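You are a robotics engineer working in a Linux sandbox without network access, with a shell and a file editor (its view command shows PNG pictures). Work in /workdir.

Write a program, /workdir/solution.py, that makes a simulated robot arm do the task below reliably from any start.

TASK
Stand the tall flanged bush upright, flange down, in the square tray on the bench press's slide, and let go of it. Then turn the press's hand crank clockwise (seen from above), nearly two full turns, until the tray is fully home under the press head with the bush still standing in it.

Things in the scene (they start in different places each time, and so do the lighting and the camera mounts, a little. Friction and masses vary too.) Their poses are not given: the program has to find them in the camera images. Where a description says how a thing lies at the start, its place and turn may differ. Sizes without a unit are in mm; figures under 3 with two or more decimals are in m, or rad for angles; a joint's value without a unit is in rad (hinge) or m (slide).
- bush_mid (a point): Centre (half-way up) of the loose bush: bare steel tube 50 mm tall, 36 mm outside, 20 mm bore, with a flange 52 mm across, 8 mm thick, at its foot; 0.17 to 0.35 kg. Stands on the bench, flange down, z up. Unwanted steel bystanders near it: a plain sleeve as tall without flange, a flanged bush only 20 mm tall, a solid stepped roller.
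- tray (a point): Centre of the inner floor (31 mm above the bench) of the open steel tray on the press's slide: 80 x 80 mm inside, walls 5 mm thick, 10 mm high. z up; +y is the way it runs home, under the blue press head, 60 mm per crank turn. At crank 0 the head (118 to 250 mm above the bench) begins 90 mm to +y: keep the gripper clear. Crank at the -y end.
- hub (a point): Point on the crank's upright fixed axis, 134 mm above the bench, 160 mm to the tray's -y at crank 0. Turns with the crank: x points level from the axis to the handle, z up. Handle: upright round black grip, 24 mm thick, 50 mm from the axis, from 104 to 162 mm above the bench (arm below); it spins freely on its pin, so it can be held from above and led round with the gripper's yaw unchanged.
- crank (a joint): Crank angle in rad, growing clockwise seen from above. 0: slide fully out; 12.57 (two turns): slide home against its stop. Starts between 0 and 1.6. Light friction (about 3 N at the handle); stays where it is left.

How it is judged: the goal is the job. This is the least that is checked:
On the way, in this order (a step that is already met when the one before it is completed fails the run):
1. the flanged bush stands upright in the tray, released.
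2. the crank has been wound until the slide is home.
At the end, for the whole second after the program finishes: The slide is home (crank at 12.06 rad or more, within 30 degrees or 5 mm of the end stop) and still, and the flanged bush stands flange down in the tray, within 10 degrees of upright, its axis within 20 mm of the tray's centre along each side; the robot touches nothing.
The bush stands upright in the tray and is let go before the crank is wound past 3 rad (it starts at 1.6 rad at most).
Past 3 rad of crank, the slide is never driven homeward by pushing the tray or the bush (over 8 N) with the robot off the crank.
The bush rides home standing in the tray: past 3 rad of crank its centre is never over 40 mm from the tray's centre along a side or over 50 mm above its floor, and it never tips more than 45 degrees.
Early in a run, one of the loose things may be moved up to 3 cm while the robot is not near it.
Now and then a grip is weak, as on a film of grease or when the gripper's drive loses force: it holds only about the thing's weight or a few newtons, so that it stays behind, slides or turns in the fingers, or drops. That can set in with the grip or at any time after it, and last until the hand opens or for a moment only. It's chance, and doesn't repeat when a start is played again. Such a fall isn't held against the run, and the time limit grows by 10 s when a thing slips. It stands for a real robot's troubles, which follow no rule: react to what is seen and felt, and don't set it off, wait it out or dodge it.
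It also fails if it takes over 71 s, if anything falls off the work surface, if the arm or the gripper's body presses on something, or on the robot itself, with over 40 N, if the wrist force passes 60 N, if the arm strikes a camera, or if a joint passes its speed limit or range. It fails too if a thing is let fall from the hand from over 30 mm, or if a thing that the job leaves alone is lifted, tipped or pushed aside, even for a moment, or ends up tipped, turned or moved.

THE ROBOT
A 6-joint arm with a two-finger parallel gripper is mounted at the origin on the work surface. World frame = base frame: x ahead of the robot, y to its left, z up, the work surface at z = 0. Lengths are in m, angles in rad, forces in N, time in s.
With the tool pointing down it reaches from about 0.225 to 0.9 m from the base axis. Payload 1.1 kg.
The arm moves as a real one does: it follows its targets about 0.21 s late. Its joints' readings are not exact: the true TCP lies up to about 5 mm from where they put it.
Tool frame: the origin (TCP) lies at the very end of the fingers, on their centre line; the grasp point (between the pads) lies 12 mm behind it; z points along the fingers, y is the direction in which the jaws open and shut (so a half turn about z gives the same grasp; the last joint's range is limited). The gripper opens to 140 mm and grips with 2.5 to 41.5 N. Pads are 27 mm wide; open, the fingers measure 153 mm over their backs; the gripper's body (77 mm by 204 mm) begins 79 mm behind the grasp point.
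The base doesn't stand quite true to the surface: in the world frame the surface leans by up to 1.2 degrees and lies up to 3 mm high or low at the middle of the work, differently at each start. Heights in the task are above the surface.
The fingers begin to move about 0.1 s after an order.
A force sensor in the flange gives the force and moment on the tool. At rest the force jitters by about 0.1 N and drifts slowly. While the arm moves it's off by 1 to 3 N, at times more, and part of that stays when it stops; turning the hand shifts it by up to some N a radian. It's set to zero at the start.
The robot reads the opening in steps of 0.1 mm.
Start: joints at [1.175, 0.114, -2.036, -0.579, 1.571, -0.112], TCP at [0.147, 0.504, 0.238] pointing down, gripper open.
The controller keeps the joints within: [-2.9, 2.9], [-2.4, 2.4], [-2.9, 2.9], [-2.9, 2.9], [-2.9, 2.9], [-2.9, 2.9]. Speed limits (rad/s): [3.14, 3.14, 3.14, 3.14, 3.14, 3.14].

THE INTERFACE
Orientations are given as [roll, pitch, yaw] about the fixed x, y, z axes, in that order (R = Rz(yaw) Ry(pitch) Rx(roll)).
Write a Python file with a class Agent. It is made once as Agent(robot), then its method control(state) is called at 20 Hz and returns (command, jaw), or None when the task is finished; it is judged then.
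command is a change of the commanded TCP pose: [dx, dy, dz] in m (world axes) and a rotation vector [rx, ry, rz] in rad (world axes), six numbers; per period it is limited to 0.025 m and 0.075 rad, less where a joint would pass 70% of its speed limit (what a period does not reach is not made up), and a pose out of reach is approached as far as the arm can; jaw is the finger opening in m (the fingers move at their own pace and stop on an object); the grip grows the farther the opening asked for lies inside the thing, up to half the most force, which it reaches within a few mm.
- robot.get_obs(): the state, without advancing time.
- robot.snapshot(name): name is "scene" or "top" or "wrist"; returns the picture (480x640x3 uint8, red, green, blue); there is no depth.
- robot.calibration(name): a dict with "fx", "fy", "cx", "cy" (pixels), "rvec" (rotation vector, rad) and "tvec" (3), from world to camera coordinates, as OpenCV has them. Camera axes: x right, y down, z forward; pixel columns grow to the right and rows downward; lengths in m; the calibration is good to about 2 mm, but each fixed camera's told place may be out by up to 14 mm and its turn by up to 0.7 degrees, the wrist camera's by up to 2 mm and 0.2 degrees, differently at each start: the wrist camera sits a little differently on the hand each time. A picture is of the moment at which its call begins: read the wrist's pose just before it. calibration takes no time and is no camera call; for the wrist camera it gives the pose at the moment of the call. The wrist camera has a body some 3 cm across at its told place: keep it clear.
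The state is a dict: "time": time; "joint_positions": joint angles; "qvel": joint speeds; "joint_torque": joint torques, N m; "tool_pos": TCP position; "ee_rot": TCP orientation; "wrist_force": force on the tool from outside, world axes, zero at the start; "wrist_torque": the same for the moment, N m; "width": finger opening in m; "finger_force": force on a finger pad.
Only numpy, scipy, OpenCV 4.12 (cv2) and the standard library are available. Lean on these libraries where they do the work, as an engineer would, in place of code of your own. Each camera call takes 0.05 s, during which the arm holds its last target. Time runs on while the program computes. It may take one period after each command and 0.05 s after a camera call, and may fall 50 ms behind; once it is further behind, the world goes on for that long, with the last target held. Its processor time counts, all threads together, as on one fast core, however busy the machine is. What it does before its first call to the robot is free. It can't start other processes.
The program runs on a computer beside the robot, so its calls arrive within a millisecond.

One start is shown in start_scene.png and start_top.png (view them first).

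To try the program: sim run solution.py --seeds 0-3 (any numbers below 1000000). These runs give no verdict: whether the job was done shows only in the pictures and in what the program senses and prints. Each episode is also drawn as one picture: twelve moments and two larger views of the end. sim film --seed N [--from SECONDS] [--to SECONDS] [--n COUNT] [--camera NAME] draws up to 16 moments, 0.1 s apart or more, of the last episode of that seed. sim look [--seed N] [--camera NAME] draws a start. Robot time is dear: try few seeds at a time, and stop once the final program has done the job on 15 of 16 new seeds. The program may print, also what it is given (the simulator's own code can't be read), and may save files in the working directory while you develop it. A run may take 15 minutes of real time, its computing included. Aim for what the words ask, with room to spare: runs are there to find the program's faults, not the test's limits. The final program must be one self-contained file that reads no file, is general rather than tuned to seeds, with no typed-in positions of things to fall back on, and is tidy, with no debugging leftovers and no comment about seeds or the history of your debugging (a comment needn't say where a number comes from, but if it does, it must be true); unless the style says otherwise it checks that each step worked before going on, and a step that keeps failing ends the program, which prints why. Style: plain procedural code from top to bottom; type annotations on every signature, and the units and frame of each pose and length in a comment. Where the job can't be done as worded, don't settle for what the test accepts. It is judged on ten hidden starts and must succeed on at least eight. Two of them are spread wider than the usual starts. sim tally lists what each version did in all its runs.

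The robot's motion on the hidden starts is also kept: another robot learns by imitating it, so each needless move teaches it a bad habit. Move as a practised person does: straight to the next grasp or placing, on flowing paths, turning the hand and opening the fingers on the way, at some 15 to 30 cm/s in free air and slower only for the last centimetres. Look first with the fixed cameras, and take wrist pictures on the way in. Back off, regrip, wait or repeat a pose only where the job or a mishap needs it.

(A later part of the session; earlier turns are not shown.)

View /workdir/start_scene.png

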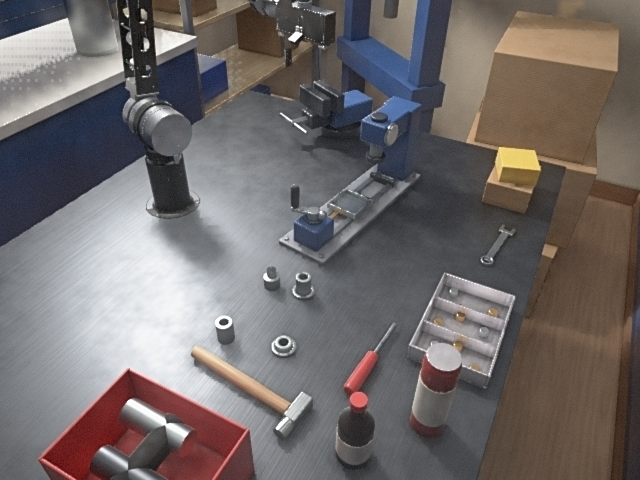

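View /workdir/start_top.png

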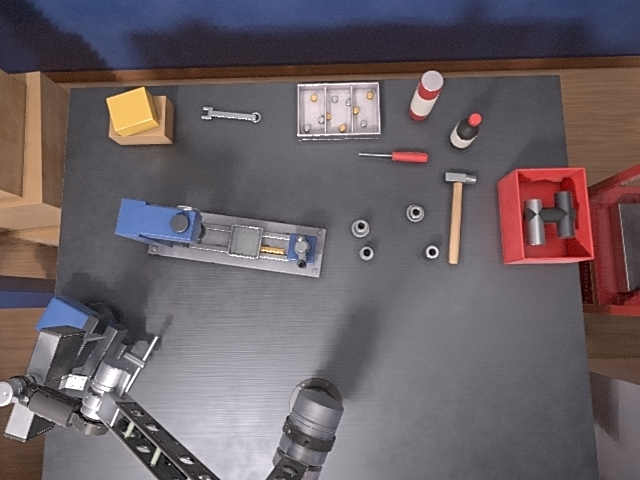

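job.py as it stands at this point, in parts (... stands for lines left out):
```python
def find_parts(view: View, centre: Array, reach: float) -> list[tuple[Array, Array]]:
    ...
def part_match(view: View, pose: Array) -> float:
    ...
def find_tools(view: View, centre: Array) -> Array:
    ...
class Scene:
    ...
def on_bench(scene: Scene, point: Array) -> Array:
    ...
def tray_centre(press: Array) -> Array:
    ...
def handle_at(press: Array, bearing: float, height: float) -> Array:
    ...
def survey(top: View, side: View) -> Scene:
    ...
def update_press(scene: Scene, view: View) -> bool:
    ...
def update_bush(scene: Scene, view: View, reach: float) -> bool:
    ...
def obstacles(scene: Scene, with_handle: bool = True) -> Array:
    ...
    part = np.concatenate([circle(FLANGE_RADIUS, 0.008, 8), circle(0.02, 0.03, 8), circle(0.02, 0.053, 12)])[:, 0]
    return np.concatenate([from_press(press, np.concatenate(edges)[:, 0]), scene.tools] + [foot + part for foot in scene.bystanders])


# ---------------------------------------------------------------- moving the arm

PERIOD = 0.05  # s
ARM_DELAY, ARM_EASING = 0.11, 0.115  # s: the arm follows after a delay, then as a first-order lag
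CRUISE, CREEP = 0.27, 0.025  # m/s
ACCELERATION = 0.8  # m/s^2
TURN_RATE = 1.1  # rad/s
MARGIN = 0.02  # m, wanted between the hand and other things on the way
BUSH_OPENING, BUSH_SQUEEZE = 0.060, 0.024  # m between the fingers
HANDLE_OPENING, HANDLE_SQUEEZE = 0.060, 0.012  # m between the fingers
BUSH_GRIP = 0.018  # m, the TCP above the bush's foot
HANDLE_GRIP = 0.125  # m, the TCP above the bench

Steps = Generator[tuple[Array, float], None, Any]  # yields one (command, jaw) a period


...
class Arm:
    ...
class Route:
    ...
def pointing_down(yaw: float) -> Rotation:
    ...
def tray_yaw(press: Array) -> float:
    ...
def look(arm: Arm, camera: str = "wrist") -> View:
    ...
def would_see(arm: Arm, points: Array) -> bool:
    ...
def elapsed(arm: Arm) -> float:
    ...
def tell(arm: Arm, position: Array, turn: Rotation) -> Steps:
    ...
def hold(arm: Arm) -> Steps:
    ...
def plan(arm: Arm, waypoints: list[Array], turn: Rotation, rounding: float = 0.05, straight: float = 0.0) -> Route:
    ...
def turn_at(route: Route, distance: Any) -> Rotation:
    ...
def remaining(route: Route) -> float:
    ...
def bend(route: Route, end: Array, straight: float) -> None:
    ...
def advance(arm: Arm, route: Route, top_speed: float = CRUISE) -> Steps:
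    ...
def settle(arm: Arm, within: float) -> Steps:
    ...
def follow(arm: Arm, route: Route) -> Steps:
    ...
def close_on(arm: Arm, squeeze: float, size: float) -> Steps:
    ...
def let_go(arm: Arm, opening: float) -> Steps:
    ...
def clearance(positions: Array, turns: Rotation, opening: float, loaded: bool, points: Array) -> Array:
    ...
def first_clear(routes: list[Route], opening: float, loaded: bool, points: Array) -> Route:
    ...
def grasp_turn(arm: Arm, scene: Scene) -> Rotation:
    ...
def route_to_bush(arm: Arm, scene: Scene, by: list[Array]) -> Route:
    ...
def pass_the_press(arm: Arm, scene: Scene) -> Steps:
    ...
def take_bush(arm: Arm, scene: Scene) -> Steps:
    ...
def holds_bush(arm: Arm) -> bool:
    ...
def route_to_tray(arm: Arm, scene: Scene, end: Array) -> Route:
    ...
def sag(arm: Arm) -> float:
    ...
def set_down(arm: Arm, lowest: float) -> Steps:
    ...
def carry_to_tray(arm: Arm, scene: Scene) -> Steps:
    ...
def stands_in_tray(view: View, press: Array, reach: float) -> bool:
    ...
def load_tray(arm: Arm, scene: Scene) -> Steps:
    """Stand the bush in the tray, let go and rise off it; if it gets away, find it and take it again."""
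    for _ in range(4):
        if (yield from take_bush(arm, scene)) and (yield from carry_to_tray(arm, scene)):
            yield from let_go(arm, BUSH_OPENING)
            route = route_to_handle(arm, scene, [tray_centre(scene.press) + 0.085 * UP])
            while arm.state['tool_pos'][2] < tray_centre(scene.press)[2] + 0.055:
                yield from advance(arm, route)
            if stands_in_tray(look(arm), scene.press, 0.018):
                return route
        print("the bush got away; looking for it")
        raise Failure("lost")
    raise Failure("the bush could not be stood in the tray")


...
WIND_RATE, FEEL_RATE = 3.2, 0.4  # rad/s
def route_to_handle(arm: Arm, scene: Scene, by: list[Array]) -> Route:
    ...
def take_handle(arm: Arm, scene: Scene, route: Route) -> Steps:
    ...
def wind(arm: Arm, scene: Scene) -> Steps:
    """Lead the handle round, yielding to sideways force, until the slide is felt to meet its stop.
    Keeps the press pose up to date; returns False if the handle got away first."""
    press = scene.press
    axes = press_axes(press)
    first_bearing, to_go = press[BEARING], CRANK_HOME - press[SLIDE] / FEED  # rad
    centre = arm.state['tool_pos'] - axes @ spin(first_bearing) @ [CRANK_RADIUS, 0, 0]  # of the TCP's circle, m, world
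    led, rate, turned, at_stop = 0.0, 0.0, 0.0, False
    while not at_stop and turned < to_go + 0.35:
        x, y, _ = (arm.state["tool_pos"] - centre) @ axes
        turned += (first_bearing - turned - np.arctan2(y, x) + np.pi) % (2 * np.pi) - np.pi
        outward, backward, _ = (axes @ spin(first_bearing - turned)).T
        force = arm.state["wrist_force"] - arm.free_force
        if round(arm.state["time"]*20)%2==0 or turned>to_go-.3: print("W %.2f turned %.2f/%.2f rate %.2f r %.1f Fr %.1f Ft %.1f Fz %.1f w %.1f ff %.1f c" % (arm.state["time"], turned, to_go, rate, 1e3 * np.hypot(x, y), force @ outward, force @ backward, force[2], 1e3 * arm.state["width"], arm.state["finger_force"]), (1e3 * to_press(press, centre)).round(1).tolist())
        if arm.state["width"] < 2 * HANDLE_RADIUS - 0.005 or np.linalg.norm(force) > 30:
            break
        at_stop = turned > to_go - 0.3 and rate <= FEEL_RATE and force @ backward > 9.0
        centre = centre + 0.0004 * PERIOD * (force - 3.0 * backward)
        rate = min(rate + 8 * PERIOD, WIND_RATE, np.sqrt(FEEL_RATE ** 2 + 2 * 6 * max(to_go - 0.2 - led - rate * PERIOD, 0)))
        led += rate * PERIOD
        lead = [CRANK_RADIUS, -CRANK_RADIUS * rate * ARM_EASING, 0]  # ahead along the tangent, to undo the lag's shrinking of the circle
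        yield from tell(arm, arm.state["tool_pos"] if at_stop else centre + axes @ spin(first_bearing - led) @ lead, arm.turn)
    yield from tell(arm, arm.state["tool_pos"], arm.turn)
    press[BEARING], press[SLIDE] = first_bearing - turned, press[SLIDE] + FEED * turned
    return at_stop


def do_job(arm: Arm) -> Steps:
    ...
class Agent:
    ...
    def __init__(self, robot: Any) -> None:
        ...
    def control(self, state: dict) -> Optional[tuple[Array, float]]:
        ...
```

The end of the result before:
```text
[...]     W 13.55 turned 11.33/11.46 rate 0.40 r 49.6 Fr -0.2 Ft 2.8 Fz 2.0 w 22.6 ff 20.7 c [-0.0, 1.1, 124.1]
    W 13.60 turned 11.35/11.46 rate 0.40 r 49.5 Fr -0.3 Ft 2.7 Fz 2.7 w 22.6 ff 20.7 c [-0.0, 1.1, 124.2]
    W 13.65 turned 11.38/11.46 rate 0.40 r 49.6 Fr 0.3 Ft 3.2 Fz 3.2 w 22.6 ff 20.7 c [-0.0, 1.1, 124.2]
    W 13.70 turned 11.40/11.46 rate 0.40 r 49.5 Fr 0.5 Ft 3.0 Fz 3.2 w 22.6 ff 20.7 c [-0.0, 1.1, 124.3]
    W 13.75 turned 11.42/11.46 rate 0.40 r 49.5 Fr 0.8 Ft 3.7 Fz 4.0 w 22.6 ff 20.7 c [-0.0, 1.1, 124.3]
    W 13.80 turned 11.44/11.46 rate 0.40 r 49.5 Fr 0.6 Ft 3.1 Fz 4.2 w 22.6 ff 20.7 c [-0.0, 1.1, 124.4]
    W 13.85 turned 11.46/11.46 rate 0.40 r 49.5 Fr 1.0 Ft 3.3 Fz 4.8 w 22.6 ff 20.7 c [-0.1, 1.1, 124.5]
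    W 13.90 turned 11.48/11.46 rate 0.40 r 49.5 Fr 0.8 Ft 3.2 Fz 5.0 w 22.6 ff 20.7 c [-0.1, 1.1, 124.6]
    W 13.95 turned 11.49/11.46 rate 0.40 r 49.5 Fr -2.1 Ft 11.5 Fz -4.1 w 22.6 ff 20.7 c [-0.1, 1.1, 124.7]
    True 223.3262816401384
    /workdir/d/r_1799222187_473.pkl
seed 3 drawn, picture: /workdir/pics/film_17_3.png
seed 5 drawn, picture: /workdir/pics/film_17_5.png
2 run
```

```bash
cd /workdir; sed -i 's/HANDLE_OPENING, HANDLE_SQUEEZE = 0.060, 0.012/HANDLE_OPENING, HANDLE_SQUEEZE = 0.060, 0.0205/; s/arm.state\["width"\] < 2 \* HANDLE_RADIUS - 0.005 or np.linalg.norm(force) > 30/arm.state["finger_force"] < 1 or np.linalg.norm(force) > 40/; s/lead = \[CRANK_RADIUS, /lead = [CRANK_RADIUS + 0.0005, /' job.py; cat vis.py job.py devtail.py > dev.py; sim run dev.py --seeds 3,6 | cut -c1-110
```

```text
seed 3: ran (15.81 s, 0.06 s of it while the program computed)
  peaks (forces smoothed over 0.04 s; joint_speed as a share of its limit): {'wrist_N': 24.46, 'joint_speed': 
  printed:
    sag [ 0.    -0.003  0.002] 0.47955057
    in tray [0.003 0.    0.   ] 0.4752575
    press [ 4.3170e-01  2.4400e-02 -2.6000e-03  4.1000e-03 -1.5400e-02  4.1900e-02
      1.0300e-02  2.8023e+00] 222.42045478751217
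    W 8.91 turned -0.00/11.49 rate 0.40 r 49.9 Fr 6.1 Ft 1.1 Fz 8.5 w 22.6 ff 20.7 c [-0.4, 1.1, 125.7]
    W 9.01 turned 0.01/11.49 rate 1.20 r 49.7 Fr 0.2 Ft 3.3 Fz 1.9 w 22.6 ff 20.7 c [-0.6, 1.3, 126.0]
    W 9.11 turned 0.10/11.49 rate 2.00 r 49.8 Fr -6.6 Ft 4.2 Fz -8.3 w 22.6 ff 20.7 c [-0.5, 1.2, 125.9]
    W 9.21 turned 0.28/11.49 rate 2.80 r 49.7 Fr -4.3 Ft 5.3 Fz -4.6 w 22.6 ff 20.7 c [-0.3, 1.0, 125.6]
    W 9.31 turned 0.55/11.49 rate 3.20 r 49.3 Fr -1.7 Ft 6.1 Fz 0.6 w 22.6 ff 20.7 c [-0.3, 0.9, 125.5]
    W 9.41 turned 0.88/11.49 rate 3.20 r 48.9 Fr -2.1 Ft 5.4 Fz 2.3 w 22.6 ff 20.7 c [-0.3, 0.8, 125.6]
    W 9.51 turned 1.22/11.49 rate 3.20 r 48.9 Fr -4.9 Ft 3.9 Fz 3.9 w 22.6 ff 20.7 c [-0.4, 0.6, 125.7]
    W 9.61 turned 1.54/11.49 rate 3.20 r 49.1 Fr -8.7 Ft 4.6 Fz 6.6 w 22.6 ff 20.7 c [-0.4, 0.4, 125.9]
    W 9.71 turned 1.86/11.49 rate 3.20 r 49.5 Fr -9.3 Ft 4.5 Fz 8.5 w 22.6 ff 20.6 c [-0.6, 0.1, 126.2]
    W 9.81 turned 2.17/11.49 rate 3.20 r 50.0 Fr -7.4 Ft 4.3 Fz 7.7 w 22.6 ff 20.6 c [-0.9, -0.1, 126.5]
    W 9.91 turned 2.46/11.49 rate 3.20 r 50.2 Fr -2.4 Ft 4.1 Fz 3.0 w 22.6 ff 20.7 c [-1.2, -0.2, 126.8]
    W 10.01 turned 2.77/11.49 rate 3.20 r 50.1 Fr 6.3 Ft 4.5 Fz -7.6 w 22.6 ff 20.8 c [-1.2, -0.2, 126.8]
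    W 10.11 turned 3.10/11.49 rate 3.20 r 50.0 Fr 5.6 Ft 5.1 Fz -8.2 w 22.6 ff 20.8 c [-1.0, -0.1, 126.5]
    W 10.21 turned 3.44/11.49 rate 3.20 r 49.7 Fr 6.7 Ft 4.6 Fz -9.6 w 22.6 ff 20.8 c [-0.7, -0.2, 126.1]
    W 10.31 turned 3.77/11.49 rate 3.20 r 49.5 Fr 5.1 Ft 3.5 Fz -8.1 w 22.6 ff 20.8 c [-0.5, -0.3, 125.8]
    W 10.41 turned 4.10/11.49 rate 3.20 r 49.5 Fr 3.9 Ft 4.3 Fz -7.7 w 22.6 ff 20.8 c [-0.3, -0.5, 125.4]
    W 10.51 turned 4.43/11.49 rate 3.20 r 49.5 Fr 3.2 Ft 4.1 Fz -5.4 w 22.6 ff 20.7 c [-0.3, -0.6, 125.2]
    W 10.61 turned 4.75/11.49 rate 3.20 r 49.6 Fr 2.6 Ft 5.2 Fz -5.3 w 22.6 ff 20.7 c [-0.2, -0.8, 124.9]
    W 10.71 turned 5.07/11.49 rate 3.20 r 49.8 Fr 2.2 Ft 5.6 Fz -3.7 w 22.6 ff 20.7 c [-0.2, -0.9, 124.7]
    W 10.81 turned 5.38/11.49 rate 3.20 r 50.0 Fr 5.6 Ft 4.7 Fz 0.8 w 22.6 ff 20.7 c [-0.2, -1.0, 124.6]
    W 10.91 turned 5.69/11.49 rate 3.20 r 50.0 Fr 12.2 Ft 5.6 Fz 11.7 w 22.6 ff 20.6 c [-0.4, -1.2, 124.7]
    W 11.01 turned 6.01/11.49 rate 3.20 r 49.8 Fr 15.1 Ft 6.0 Fz 19.4 w 22.6 ff 20.6 c [-0.9, -1.4, 125.3]
    W 11.11 turned 6.35/11.49 rate 3.20 r 49.8 Fr 4.5 Ft 5.4 Fz 5.2 w 22.6 ff 20.7 c [-1.4, -1.4, 125.9]
    W 11.21 turned 6.67/11.49 rate 3.20 r 50.0 Fr 1.6 Ft 4.9 Fz 2.8 w 22.6 ff 20.7 c [-1.6, -1.4, 126.1]
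    W 11.31 turned 6.98/11.49 rate 3.20 r 50.3 Fr 1.1 Ft 4.8 Fz 1.2 w 22.6 ff 20.7 c [-1.7, -1.4, 126.2]
    W 11.41 turned 7.29/11.49 rate 3.20 r 50.5 Fr 1.5 Ft 4.9 Fz 1.7 w 22.6 ff 20.7 c [-1.8, -1.4, 126.3]
    W 11.51 turned 7.61/11.49 rate 3.20 r 50.8 Fr 0.3 Ft 4.5 Fz 1.6 w 22.6 ff 20.7 c [-1.9, -1.4, 126.3]
    W 11.61 turned 7.92/11.49 rate 3.20 r 51.1 Fr -0.4 Ft 4.4 Fz 1.6 w 22.6 ff 20.7 c [-2.0, -1.4, 126.4]
    W 11.71 turned 8.22/11.49 rate 3.20 r 51.3 Fr 0.8 Ft 5.1 Fz 1.1 w 22.6 ff 20.7 c [-2.0, -1.4, 126.5]
    W 11.81 turned 8.54/11.49 rate 3.20 r 51.2 Fr 4.1 Ft 5.3 Fz -6.4 w 22.6 ff 20.7 c [-2.0, -1.3, 126.5]
    W 11.91 turned 8.86/11.49 rate 3.20 r 50.9 Fr 8.9 Ft 4.2 Fz -10.1 w 22.6 ff 20.8 c [-1.9, -1.1, 126.2]
    W 12.01 turned 9.19/11.49 rate 3.20 r 50.4 Fr 6.7 Ft 4.7 Fz -9.9 w 22.6 ff 20.8 c [-1.5, -1.0, 125.7]
    W 12.11 turned 9.52/11.49 rate 3.20 r 50.2 Fr 1.2 Ft 4.6 Fz -2.2 w 22.6 ff 20.7 c [-1.3, -1.0, 125.4]
    W 12.21 turned 9.84/11.49 rate 3.20 r 49.9 Fr -0.4 Ft 4.0 Fz -2.2 w 22.6 ff 20.7 c [-1.3, -1.0, 125.3]
    W 12.31 turned 10.17/11.49 rate 3.14 r 49.6 Fr -0.4 Ft 4.0 Fz -4.1 w 22.6 ff 20.7 c [-1.2, -0.9, 125.2]
    W 12.41 turned 10.50/11.49 rate 2.55 r 49.4 Fr -0.7 Ft 4.4 Fz -4.9 w 22.6 ff 20.7 c [-1.2, -0.9, 125.1]
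    W 12.51 turned 10.77/11.49 rate 1.98 r 49.4 Fr -2.4 Ft 3.6 Fz -5.4 w 22.6 ff 20.7 c [-1.2, -0.8, 124.8]
    W 12.61 turned 10.99/11.49 rate 1.43 r 49.5 Fr -4.8 Ft 3.7 Fz -6.5 w 22.6 ff 20.7 c [-1.1, -0.7, 124.6]
    W 12.71 turned 11.13/11.49 rate 0.91 r 49.7 Fr -6.0 Ft 3.2 Fz -5.9 w 22.6 ff 20.7 c [-1.0, -0.6, 124.4]
    W 12.81 turned 11.23/11.49 rate 0.43 r 49.9 Fr -4.8 Ft 2.7 Fz -4.0 w 22.6 ff 20.7 c [-0.9, -0.4, 124.1]
    W 12.86 turned 11.25/11.49 rate 0.40 r 50.0 Fr -4.5 Ft 2.6 Fz -4.2 w 22.6 ff 20.7 c [-0.9, -0.3, 124.1]
    W 12.91 turned 11.27/11.49 rate 0.40 r 50.1 Fr -4.2 Ft 3.0 Fz -3.8 w 22.6 ff 20.7 c [-0.8, -0.2, 124.0]
    W 12.96 turned 11.28/11.49 rate 0.40 r 50.2 Fr -3.5 Ft 3.4 Fz -3.0 w 22.6 ff 20.7 c [-0.8, -0.1, 123.9]
    W 13.01 turned 11.30/11.49 rate 0.40 r 50.3 Fr -2.7 Ft 3.1 Fz -1.9 w 22.6 ff 20.7 c [-0.7, -0.1, 123.8]
    W 13.06 turned 11.31/11.49 rate 0.40 r 50.3 Fr -1.9 Ft 3.1 Fz -0.8 w 22.6 ff 20.7 c [-0.7, -0.0, 123.8]
    W 13.11 turned 11.33/11.49 rate 0.40 r 50.3 Fr -0.8 Ft 3.1 Fz 0.4 w 22.6 ff 20.7 c [-0.7, -0.0, 123.8]
    W 13.16 turned 11.35/11.49 rate 0.40 r 50.3 Fr -0.1 Ft 3.1 Fz 1.5 w 22.6 ff 20.7 c [-0.6, 0.0, 123.8]
    W 13.21 turned 11.37/11.49 rate 0.40 r 50.3 Fr 0.7 Ft 2.9 Fz 3.1 w 22.6 ff 20.7 c [-0.6, 0.0, 123.8]
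    W 13.26 turned 11.39/11.49 rate 0.40 r 50.3 Fr 2.5 Ft 3.2 Fz 3.6 w 22.6 ff 20.7 c [-0.7, -0.0, 123.9]
    W 13.31 turned 11.41/11.49 rate 0.40 r 50.2 Fr 2.7 Ft 2.9 Fz 5.2 w 22.6 ff 20.7 c [-0.7, -0.0, 124.0]
    W 13.36 turned 11.43/11.49 rate 0.40 r 50.2 Fr 3.0 Ft 3.4 Fz 6.0 w 22.6 ff 20.7 c [-0.7, -0.1, 124.1]
    W 13.41 turned 11.45/11.49 rate 0.40 r 50.1 Fr 3.2 Ft 3.5 Fz 5.9 w 22.6 ff 20.7 c [-0.8, -0.1, 124.2]
    W 13.46 turned 11.47/11.49 rate 0.40 r 50.0 Fr -0.1 Ft 10.4 Fz -2.4 w 22.6 ff 20.7 c [-0.8, -0.2, 124.3]
    True 223.45244986703494
    /workdir/d/r_1799222227_315.pkl
seed 6: ran (16.85 s, 0.05 s of it while the program computed)
  peaks (forces smoothed over 0.04 s; joint_speed as a share of its limit): {'wrist_N': 19.28, 'joint_speed': 
  printed:
    sag [-0.001  0.    -0.002] 0.48811582
    in tray [0.001 0.001 0.   ] 0.40142405
    press [ 0.5209  0.0861  0.0029  0.0041  0.0151 -0.0601  0.0123  2.5448] 219.68368703783895
    W 10.00 turned 0.00/11.28 rate 0.00 r 50.0 Fr 0.6 Ft -1.4 Fz -0.1 w 22.6 ff 20.7 c [0.3, 1.2, 125.8]
    W 10.10 turned -0.00/11.28 rate 0.80 r 50.0 Fr 0.7 Ft -1.3 Fz 0.0 w 22.6 ff 20.7 c [0.4, 1.3, 125.8]
    W 10.20 turned 0.03/11.28 rate 1.60 r 49.9 Fr -0.7 Ft 4.1 Fz -0.3 w 22.6 ff 20.7 c [0.4, 1.4, 125.8]
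    W 10.30 turned 0.18/11.28 rate 2.40 r 49.9 Fr 0.1 Ft 4.9 Fz -0.4 w 22.6 ff 20.7 c [0.4, 1.4, 125.8]
    W 10.40 turned 0.43/11.28 rate 3.20 r 49.9 Fr 0.5 Ft 6.1 Fz -0.7 w 22.6 ff 20.7 c [0.3, 1.3, 125.8]
    W 10.50 turned 0.74/11.28 rate 3.20 r 49.9 Fr -0.2 Ft 5.2 Fz 0.4 w 22.6 ff 20.7 c [0.2, 1.3, 125.7]
    W 10.60 turned 1.06/11.28 rate 3.20 r 50.2 Fr -6.2 Ft 4.7 Fz 2.0 w 22.6 ff 20.7 c [0.1, 1.2, 125.7]
    W 10.70 turned 1.38/11.28 rate 3.20 r 50.6 Fr -7.9 Ft 3.7 Fz 4.1 w 22.6 ff 20.7 c [-0.0, 0.9, 125.9]
    W 10.80 turned 1.68/11.28 rate 3.20 r 51.0 Fr -7.2 Ft 4.1 Fz 3.9 w 22.6 ff 20.8 c [-0.2, 0.7, 126.0]
    W 10.90 turned 1.98/11.28 rate 3.20 r 51.2 Fr -5.2 Ft 3.8 Fz 3.0 w 22.6 ff 20.7 c [-0.4, 0.5, 126.2]
    W 11.00 turned 2.27/11.28 rate 3.20 r 51.0 Fr 4.1 Ft 4.9 Fz -3.6 w 22.6 ff 20.7 c [-0.6, 0.5, 126.2]
    W 11.10 turned 2.60/11.28 rate 3.20 r 50.7 Fr 1.8 Ft 4.5 Fz -4.7 w 22.6 ff 20.7 c [-0.5, 0.6, 126.0]
    W 11.20 turned 2.94/11.28 rate 3.20 r 50.2 Fr 4.5 Ft 5.0 Fz -6.3 w 22.6 ff 20.7 c [-0.3, 0.6, 125.8]
    W 11.30 turned 3.27/11.28 rate 3.20 r 49.7 Fr 2.1 Ft 3.5 Fz -6.0 w 22.6 ff 20.7 c [-0.2, 0.6, 125.6]
    W 11.40 turned 3.60/11.28 rate 3.20 r 49.3 Fr 1.0 Ft 4.4 Fz -5.5 w 22.6 ff 20.7 c [-0.1, 0.6, 125.4]
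    W 11.50 turned 3.92/11.28 rate 3.20 r 49.1 Fr 1.0 Ft 4.7 Fz -5.5 w 22.6 ff 20.7 c [-0.0, 0.6, 125.1]
    W 11.60 turned 4.25/11.28 rate 3.20 r 49.0 Fr -0.8 Ft 4.5 Fz -5.9 w 22.6 ff 20.7 c [0.1, 0.6, 124.9]
    W 11.70 turned 4.57/11.28 rate 3.20 r 49.1 Fr -1.0 Ft 5.2 Fz -5.3 w 22.6 ff 20.7 c [0.1, 0.6, 124.7]
    W 11.80 turned 4.88/11.28 rate 3.20 r 49.2 Fr 2.3 Ft 5.2 Fz -2.0 w 22.6 ff 20.7 c [0.2, 0.5, 124.5]
    W 11.90 turned 5.21/11.28 rate 3.20 r 49.3 Fr 7.7 Ft 5.0 Fz 4.5 w 22.6 ff 20.8 c [0.2, 0.4, 124.5]
    W 12.00 turned 5.54/11.28 rate 3.20 r 49.2 Fr 11.2 Ft 6.0 Fz 9.8 w 22.6 ff 20.8 c [-0.1, 0.2, 124.7]
    W 12.10 turned 5.88/11.28 rate 3.20 r 49.5 Fr 3.9 Ft 5.7 Fz 2.6 w 22.6 ff 20.8 c [-0.4, 0.0, 125.0]
    W 12.20 turned 6.20/11.28 rate 3.20 r 49.8 Fr 2.2 Ft 5.2 Fz 2.5 w 22.6 ff 20.7 c [-0.6, -0.0, 125.1]
    W 12.30 turned 6.52/11.28 rate 3.20 r 50.3 Fr 0.8 Ft 5.2 Fz 2.1 w 22.6 ff 20.7 c [-0.7, -0.1, 125.1]
    W 12.40 turned 6.84/11.28 rate 3.20 r 50.7 Fr 0.8 Ft 5.3 Fz 2.4 w 22.6 ff 20.7 c [-0.8, -0.1, 125.2]
    W 12.50 turned 7.15/11.28 rate 3.20 r 51.2 Fr -1.3 Ft 4.2 Fz 1.3 w 22.6 ff 20.7 c [-0.8, -0.1, 125.3]
    W 12.60 turned 7.45/11.28 rate 3.20 r 51.7 Fr -4.0 Ft 4.0 Fz 2.1 w 22.6 ff 20.7 c [-0.9, -0.2, 125.4]
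    W 12.70 turned 7.75/11.28 rate 3.20 r 52.1 Fr -2.7 Ft 5.5 Fz 2.2 w 22.6 ff 20.7 c [-1.0, -0.3, 125.5]
    W 12.80 turned 8.05/11.28 rate 3.20 r 52.2 Fr 0.6 Ft 5.8 Fz -1.4 w 22.6 ff 20.7 c [-1.1, -0.4, 125.5]
    W 12.90 turned 8.37/11.28 rate 3.20 r 51.8 Fr 6.1 Ft 5.4 Fz -6.9 w 22.6 ff 20.7 c [-1.1, -0.2, 125.4]
    W 13.00 turned 8.70/11.28 rate 3.20 r 51.3 Fr 4.7 Ft 4.2 Fz -6.5 w 22.6 ff 20.7 c [-0.9, -0.1, 125.1]
    W 13.10 turned 9.02/11.28 rate 3.20 r 50.8 Fr 0.3 Ft 4.1 Fz -1.6 w 22.6 ff 20.7 c [-0.8, -0.0, 124.9]
    W 13.20 turned 9.36/11.28 rate 3.20 r 50.2 Fr -0.8 Ft 5.3 Fz -2.4 w 22.6 ff 20.7 c [-0.7, 0.1, 124.8]
    W 13.30 turned 9.69/11.28 rate 3.20 r 49.7 Fr -1.7 Ft 3.9 Fz -3.2 w 22.6 ff 20.7 c [-0.7, 0.1, 124.7]
    W 13.40 turned 10.02/11.28 rate 3.04 r 49.3 Fr -3.0 Ft 4.5 Fz -4.2 w 22.6 ff 20.7 c [-0.7, 0.2, 124.6]
    W 13.50 turned 10.33/11.28 rate 2.46 r 49.0 Fr -4.6 Ft 3.7 Fz -5.0 w 22.6 ff 20.7 c [-0.7, 0.3, 124.4]
    W 13.60 turned 10.59/11.28 rate 1.90 r 49.1 Fr -8.6 Ft 3.2 Fz -6.2 w 22.6 ff 20.7 c [-0.7, 0.6, 124.2]
    W 13.70 turned 10.79/11.28 rate 1.35 r 49.3 Fr -7.7 Ft 3.3 Fz -7.0 w 22.6 ff 20.7 c [-0.6, 0.9, 124.0]
    W 13.80 turned 10.93/11.28 rate 0.83 r 49.5 Fr -7.2 Ft 3.2 Fz -5.3 w 22.6 ff 20.7 c [-0.4, 1.2, 123.7]
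    W 13.90 turned 11.01/11.28 rate 0.40 r 49.8 Fr -5.8 Ft 3.2 Fz -4.4 w 22.6 ff 20.7 c [-0.3, 1.4, 123.5]
    W 13.95 turned 11.03/11.28 rate 0.40 r 49.8 Fr -5.0 Ft 2.8 Fz -3.8 w 22.6 ff 20.7 c [-0.2, 1.5, 123.4]
    W 14.00 turned 11.04/11.28 rate 0.40 r 49.9 Fr -4.3 Ft 2.7 Fz -3.4 w 22.6 ff 20.8 c [-0.1, 1.6, 123.3]
    W 14.05 turned 11.06/11.28 rate 0.40 r 50.0 Fr -3.6 Ft 3.1 Fz -2.2 w 22.6 ff 20.8 c [-0.1, 1.6, 123.3]
    W 14.10 turned 11.07/11.28 rate 0.40 r 50.0 Fr -2.7 Ft 2.8 Fz -1.1 w 22.6 ff 20.8 c [-0.1, 1.7, 123.2]
    W 14.15 turned 11.09/11.28 rate 0.40 r 50.1 Fr -1.9 Ft 3.0 Fz 1.0 w 22.6 ff 20.8 c [-0.0, 1.7, 123.2]
    W 14.20 turned 11.10/11.28 rate 0.40 r 50.1 Fr -0.9 Ft 3.0 Fz 2.7 w 22.6 ff 20.8 c [0.0, 1.8, 123.2]
    W 14.25 turned 11.13/11.28 rate 0.40 r 50.1 Fr 0.7 Ft 3.2 Fz 4.0 w 22.6 ff 20.8 c [0.0, 1.8, 123.3]
    W 14.30 turned 11.15/11.28 rate 0.40 r 50.0 Fr 1.8 Ft 2.9 Fz 6.3 w 22.6 ff 20.8 c [0.0, 1.8, 123.4]
    W 14.35 turned 11.17/11.28 rate 0.40 r 50.0 Fr 2.2 Ft 3.1 Fz 7.0 w 22.6 ff 20.8 c [-0.0, 1.7, 123.5]
    W 14.40 turned 11.19/11.28 rate 0.40 r 49.9 Fr 2.8 Ft 2.9 Fz 6.7 w 22.6 ff 20.8 c [-0.0, 1.7, 123.6]
    W 14.45 turned 11.20/11.28 rate 0.40 r 49.9 Fr -1.2 Ft 8.4 Fz -0.5 w 22.6 ff 20.7 c [-0.1, 1.7, 123.8]
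    W 14.50 turned 11.21/11.28 rate 0.40 r 50.0 Fr -3.3 Ft 13.5 Fz -5.1 w 22.6 ff 20.7 c [0.0, 1.6, 123.8]
    True 223.58383931022547
    /workdir/d/r_1799222228_28.pkl
seed 3 drawn, picture: /workdir/pics/film_19_3.png
seed 6 drawn, picture: /workdir/pics/film_19_6.png
2 run
```

```bash
cd /workdir; python3 - <<'E'
s=open('job.py').read()
s=s.replace("0.060, 0.0205","0.060, 0.012").replace("CRANK_RADIUS + 0.0005, ","CRANK_RADIUS, ").replace("0.11, 0.115  # s","0.11, 0.13  # s")
s=s.replace('''        raise Failure("lost")
''','''        arm.jaw = 0.1
        yield from follow(arm, plan(arm, [scene.bush[:3] + 0.17 * UP], arm.turn))
        for _ in range(3):
            look(arm)
            for i in range(10): yield from hold(arm)
        raise Failure("lost")
''')
open('job.py','w').write(s)
E
cat > inject.py <<'E'

_B=Agent
class Agent(_B):
    t0=None
    def control(s,st):
        o=_B.control(s,st)
        if s.t0 is None and st['finger_force']>10:
            s.t0=st['time']+DROP[int(s.rec.pics[0][3][::7,::7].sum()//3)%len(DROP)];print('drop at',s.t0-st['time'])
        if o is not None and s.t0 is not None and s.t0<=st['time']<s.t0+0.16: o=(o[0],0.040)
        return o
E
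(cat vis.py job.py devtail.py inject.py; echo "DROP=[0.7,1.0,1.3,1.6,1.8,2.0,2.2]") > devdrop.py; sim run devdrop.py --seeds 20-27 | cut -c1-130 | grep -v "drawn\|    W "
python3 - <<'E'
import pickle,glob,cv2,numpy as np
im=[pickle.load(open(f,'rb'))[0][-1][3][:405,:,::-1] for f in sorted(glob.glob('/workdir/d/r_*'))[-8:]];im.append(im[0]*0)
cv2.imwrite('/workdir/pics/m.png',np.vstack([np.hstack(im[i:i+3]) for i in range(0,9,3)]))
E
```

View /workdir/pics/m.png

```text
seed 20: ran (9.72 s, 0.07 s of it while the program computed)
  peaks (forces smoothed over 0.04 s; joint_speed as a share of its limit): {'wrist_N': 5.81, 'joint_speed': 0.24}
  printed:
    drop at 1.0
    the bush got away; looking for it
    giving up: lost
    /workdir/d/r_1799222285_118.pkl
seed 21: ran (10.75 s, 0.05 s of it while the program computed)
  peaks (forces smoothed over 0.04 s; joint_speed as a share of its limit): {'wrist_N': 5.17, 'joint_speed': 0.2}
  printed:
    drop at 1.2999999999999998
    the bush got away; looking for it
    giving up: lost
    /workdir/d/r_1799222286_650.pkl
seed 22: ran (9.66 s, 0.06 s of it while the program computed)
  peaks (forces smoothed over 0.04 s; joint_speed as a share of its limit): {'wrist_N': 5.19, 'joint_speed': 0.21}
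  printed:
    drop at 1.0
    the bush got away; looking for it
    giving up: lost
    /workdir/d/r_1799222284_936.pkl
seed 23: ran (10.17 s, 0.07 s of it while the program computed)
  peaks (forces smoothed over 0.04 s; joint_speed as a share of its limit): {'wrist_N': 5.77, 'joint_speed': 0.21}
  printed:
    drop at 1.2999999999999998
    the bush got away; looking for it
    giving up: lost
    /workdir/d/r_1799222286_827.pkl
seed 24: ran (10.9 s)
  peaks (forces smoothed over 0.04 s; joint_speed as a share of its limit): {'wrist_N': 4.43, 'joint_speed': 0.19}
  printed:
    drop at 1.7999999999999998
    the bush got away; looking for it
    giving up: lost
    /workdir/d/r_1799222299_936.pkl
seed 25: ran (10.82 s, 0.07 s of it while the program computed)
  peaks (forces smoothed over 0.04 s; joint_speed as a share of its limit): {'wrist_N': 30.65, 'joint_speed': 0.23}
  printed:
    drop at 1.6000000000000005
    sag [ 0.002  0.    -0.005] 0.49909
    the bush got away; looking for it
    giving up: lost
    /workdir/d/r_1799222301_37.pkl
seed 26: ran (10.4 s, 0.05 s of it while the program computed)
  peaks (forces smoothed over 0.04 s; joint_speed as a share of its limit): {'wrist_N': 6.75, 'joint_speed': 0.26}
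  printed:
    drop at 1.5999999999999996
    sag [-0.003 -0.003  0.002] 0.11053906
    the bush got away; looking for it
    giving up: lost
    /workdir/d/r_1799222302_749.pkl
seed 27: ran (9.72 s, 0.07 s of it while the program computed)
  peaks (forces smoothed over 0.04 s; joint_speed as a share of its limit): {'wrist_N': 4.7, 'joint_speed': 0.21}
  printed:
    drop at 1.0
    the bush got away; looking for it
    giving up: lost
    /workdir/d/r_1799222301_811.pkl
8 run
```

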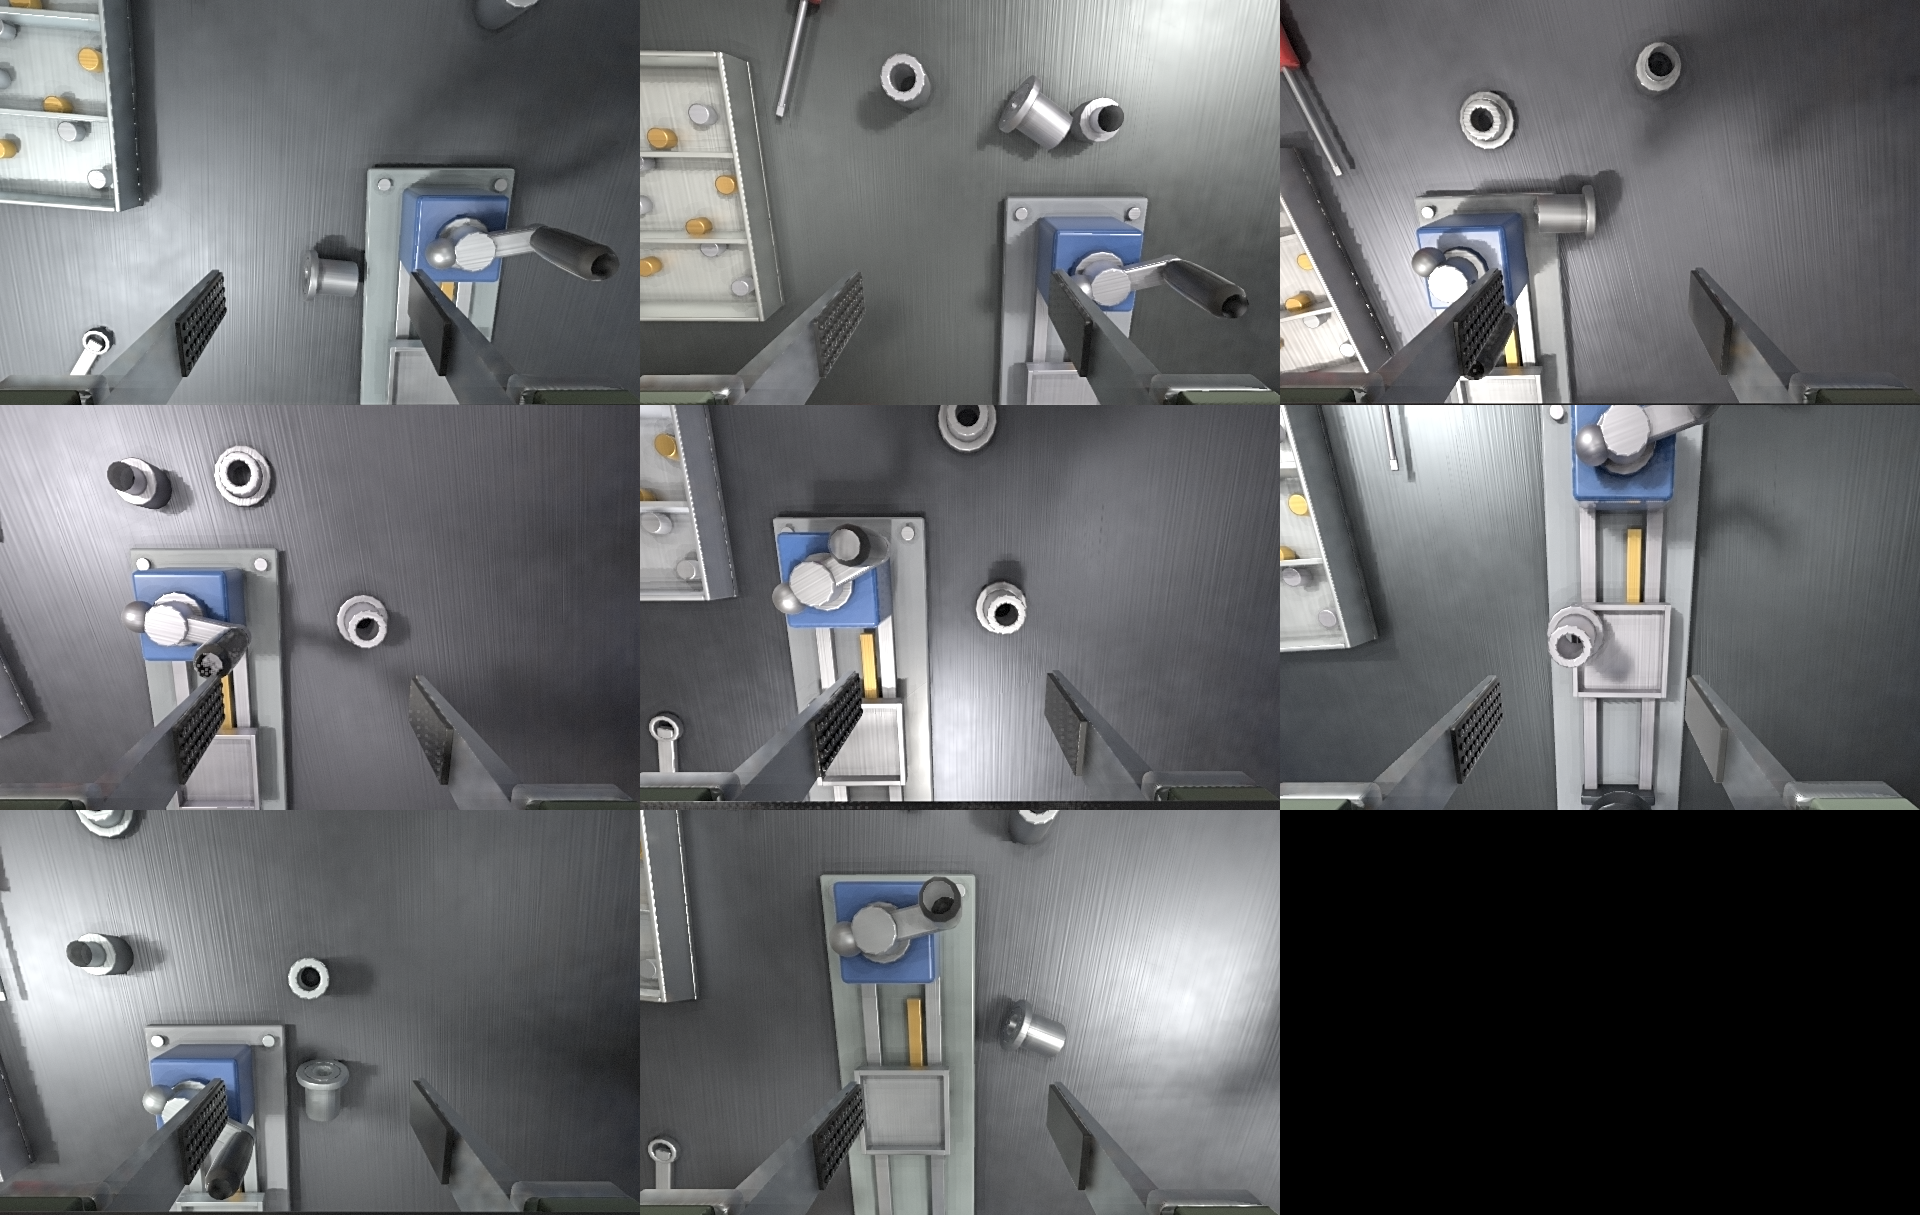

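```bash
cd /workdir; mkdir -p d/drop; mv $(ls d/r_* | tail -8) d/drop/; sed -i 's/if round(arm.state\["time"\]\*20)%2==0 or turned>to_go-.3: print/if 0: print/' job.py; cat vis.py job.py devtail.py > dev.py; sim run dev.py --seeds 30-41 | cut -c1-150 | grep -v "drawn\|printed"
cat > slips.py <<'E'
import pickle,glob,sys,numpy as np
for f in sorted(glob.glob('d/r_*'))[-int(sys.argv[1]):]:
    P,L=pickle.load(open(f,'rb'))
    t=np.array([l[0]['time'] for l in L]);ff=np.array([l[0]['finger_force'] for l in L]);w=np.array([l[0]['width'] for l in L]);j=np.array([l[4] for l in L]);F=np.array([np.linalg.norm(l[0]['wrist_force']) for l in L])
    m=(j<.03)&(w<.04);e=np.flatnonzero(np.diff(np.r_[0,m,0]));o=[]
    for a,b in zip(e[::2],e[1::2]):
        a+=4
        if b>a: o.append('[%.1f-%.1f ff %.1f..%.1f w %.1f..%.1f F%.0f]'%(t[a],t[b-1],ff[a:b].min(),ff[a:b].max(),1e3*w[a:b].min(),1e3*w[a:b].max(),F[a:b].max()))
    print(f,*o)
E
python3 slips.py 12
```

```text
seed 30: ran (17.41 s, 0.06 s of it while the program computed)
  peaks (forces smoothed over 0.04 s; joint_speed as a share of its limit): {'wrist_N': 23.28, 'joint_speed': 0.35}
    sag [ 0.     0.003 -0.004] 0.5793
    in tray [0.002 0.002 0.   ] 0.5035003
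    press [ 4.8920e-01 -4.5000e-02 -5.0000e-04 -1.2000e-03 -1.4600e-02  4.7200e-02
      8.0000e-03  3.0897e+00] 225.11475489673876
    True 223.18216987660134
    /workdir/d/r_1799222416_588.pkl
seed 31: ran (18.21 s, 0.06 s of it while the program computed)
  peaks (forces smoothed over 0.04 s; joint_speed as a share of its limit): {'wrist_N': 17.8, 'joint_speed': 0.23}
    sag [-0.001  0.001 -0.005] 0.44978696
    in tray [0.    0.001 0.   ] 0.44028103
    press [ 6.1330e-01  5.6400e-02  4.8000e-03  3.4000e-03 -1.1100e-02 -1.5900e-02
      2.0000e-04  3.8841e+00] 223.6264587855669
    True 222.69473449579715
    /workdir/d/r_1799222410_828.pkl
seed 32: ran (17.12 s, 0.07 s of it while the program computed)
  peaks (forces smoothed over 0.04 s; joint_speed as a share of its limit): {'wrist_N': 20.43, 'joint_speed': 0.22}
    sag [ 0.     0.002 -0.004] 0.55973446
    in tray [0.002 0.002 0.   ] 0.5804048
    press [ 5.3350e-01 -1.0540e-01  3.3000e-03 -3.8000e-03 -7.7000e-03 -9.2800e-02
     -1.3000e-03  3.8764e+00] 214.501433701131
    True 222.59418426262062
    /workdir/d/r_1799222413_504.pkl
seed 33: ran (16.06 s, 0.06 s of it while the program computed)
  peaks (forces smoothed over 0.04 s; joint_speed as a share of its limit): {'wrist_N': 47.94, 'joint_speed': 0.29}
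    sag [ 0.     0.002 -0.001] 0.382727
    in tray [0.002 0.002 0.   ] 0.35216272
    press [ 5.9810e-01 -4.9800e-02 -4.1000e-03 -2.0000e-03  1.1100e-02 -1.2080e-01
      2.4000e-03  3.0683e+00] 190.25273224127636
    False 220.49796168285997
    /workdir/d/r_1799222413_228.pkl
seed 34: ran (15.75 s)
  peaks (forces smoothed over 0.04 s; joint_speed as a share of its limit): {'wrist_N': 26.97, 'joint_speed': 0.3}
    sag [ 0.001  0.001 -0.006] 0.5352774
    in tray [0.004 0.001 0.   ] 0.5271249
    press [ 4.1530e-01  6.8500e-02 -1.3000e-03 -3.0000e-04  9.6000e-03  7.7800e-02
      5.6000e-03  3.2959e+00] 222.15062557692752
    True 222.65552681957251
    /workdir/d/r_1799222430_946.pkl
seed 35: ran (17.65 s)
  peaks (forces smoothed over 0.04 s; joint_speed as a share of its limit): {'wrist_N': 28.46, 'joint_speed': 0.26}
    sag [ 0.     0.    -0.004] 0.37710613
    in tray [ 0.003 -0.001  0.   ] 0.36518136
    press [ 4.6890e-01 -4.6600e-02 -6.0000e-04  9.6000e-03  3.6000e-03  2.2680e-01
      8.0000e-03  2.9951e+00] 219.69890428157333
    True 222.70051062811905
    /workdir/d/r_1799222435_278.pkl
seed 36: ran (16.7 s, 0.05 s of it while the program computed)
  peaks (forces smoothed over 0.04 s; joint_speed as a share of its limit): {'wrist_N': 28.1, 'joint_speed': 0.27}
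    sag [ 0.     0.001 -0.003] 0.48868954
    in tray [0.002 0.001 0.   ] 0.4679257
    press [ 4.212e-01 -9.000e-03  4.000e-04 -6.000e-03  1.320e-02 -4.470e-02
      4.000e-03  3.481e+00] 223.65271017199078
    True 222.06035993420784
    /workdir/d/r_1799222436_631.pkl
seed 37: ran (1.55 s)
  peaks (forces smoothed over 0.04 s; joint_speed as a share of its limit): {'wrist_N': 0.02, 'joint_speed': 0.0}
    giving up: the press is not clear in the top picture
    /workdir/d/r_1799222420_610.pkl
seed 38: ran (16.97 s, 0.07 s of it while the program computed)
  peaks (forces smoothed over 0.04 s; joint_speed as a share of its limit): {'wrist_N': 21.93, 'joint_speed': 0.34}
    sag [ 0.     0.001 -0.006] 0.6087486
    in tray [0.003 0.001 0.   ] 0.5026154
    press [ 6.2370e-01 -6.6700e-02  1.9000e-03 -1.1300e-02 -7.7000e-03  6.8500e-02
      2.8000e-03  3.5565e+00] 220.648249216311
    True 223.02734141157373
    /workdir/d/r_1799222442_458.pkl
seed 39: ran (15.9 s, 0.05 s of it while the program computed)
  peaks (forces smoothed over 0.04 s; joint_speed as a share of its limit): {'wrist_N': 18.71, 'joint_speed': 0.22}
    sag [-0.001  0.001 -0.004] 0.5162657
    in tray [ 0.001 -0.001  0.   ] 0.49293566
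    press [ 5.038e-01  3.230e-02  2.400e-03  1.610e-02 -6.200e-03 -9.540e-02
      1.160e-02  2.650e+00] 221.66243910133406
    True 224.6063943014558
    /workdir/d/r_1799222449_966.pkl
seed 40: ran (16.85 s, 0.05 s of it while the program computed)
  peaks (forces smoothed over 0.04 s; joint_speed as a share of its limit): {'wrist_N': 15.76, 'joint_speed': 0.21}
    sag [ 0.002  0.002 -0.001] 0.5151702
    in tray [0.003 0.002 0.   ] 0.4799757
    press [ 5.5700e-01 -3.5800e-02 -3.3000e-03 -5.0000e-04  8.9000e-03 -2.1680e-01
      1.1100e-02  2.6169e+00] 216.41719984503354
    True 224.25282507586513
    /workdir/d/r_1799222459_842.pkl
seed 41: ran (1.55 s)
  peaks (forces smoothed over 0.04 s; joint_speed as a share of its limit): {'wrist_N': 0.02, 'joint_speed': 0.0}
    giving up: the press is not clear in the top picture
    /workdir/d/r_1799222440_602.pkl
12 run
d/r_1799222410_828.pkl [5.3-8.6 ff 20.7..20.7 w 36.4..36.4 F10] [10.9-15.9 ff 20.6..20.7 w 22.6..22.6 F20]
d/r_1799222413_228.pkl [4.6-7.6 ff 20.7..20.8 w 35.3..35.3 F7] [9.8-13.8 ff 20.8..20.9 w 22.6..22.6 F49]
d/r_1799222413_504.pkl [5.1-7.9 ff 20.7..20.7 w 35.3..35.3 F9] [10.2-14.8 ff 20.7..20.8 w 22.6..22.6 F18]
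d/r_1799222416_588.pkl [5.0-8.1 ff 20.7..20.7 w 36.3..36.3 F11] [10.3-15.1 ff 20.7..20.7 w 22.6..22.6 F26]
d/r_1799222420_610.pkl
d/r_1799222430_946.pkl [3.9-6.5 ff 20.7..20.8 w 36.0..36.0 F11] [8.7-13.4 ff 20.7..20.8 w 22.6..22.6 F25]
d/r_1799222435_278.pkl [5.1-8.6 ff 20.7..20.8 w 34.7..34.7 F14] [10.8-15.3 ff 20.7..20.8 w 22.6..22.6 F26]
d/r_1799222436_631.pkl [4.5-7.2 ff 20.7..20.8 w 36.1..36.1 F14] [9.5-14.4 ff 20.7..20.7 w 22.6..22.8 F23]
d/r_1799222440_602.pkl
d/r_1799222442_458.pkl [5.2-7.6 ff 20.7..20.7 w 35.6..35.6 F8] [9.9-14.7 ff 20.7..20.8 w 22.8..22.8 F19]
d/r_1799222449_966.pkl [4.5-7.0 ff 20.7..20.7 w 36.4..36.4 F10] [9.1-13.6 ff 20.7..20.8 w 22.6..22.6 F19]
d/r_1799222459_842.pkl [5.0-8.1 ff 20.7..20.8 w 36.4..36.4 F7] [10.2-14.6 ff 20.7..20.8 w 22.6..22.8 F16]
```

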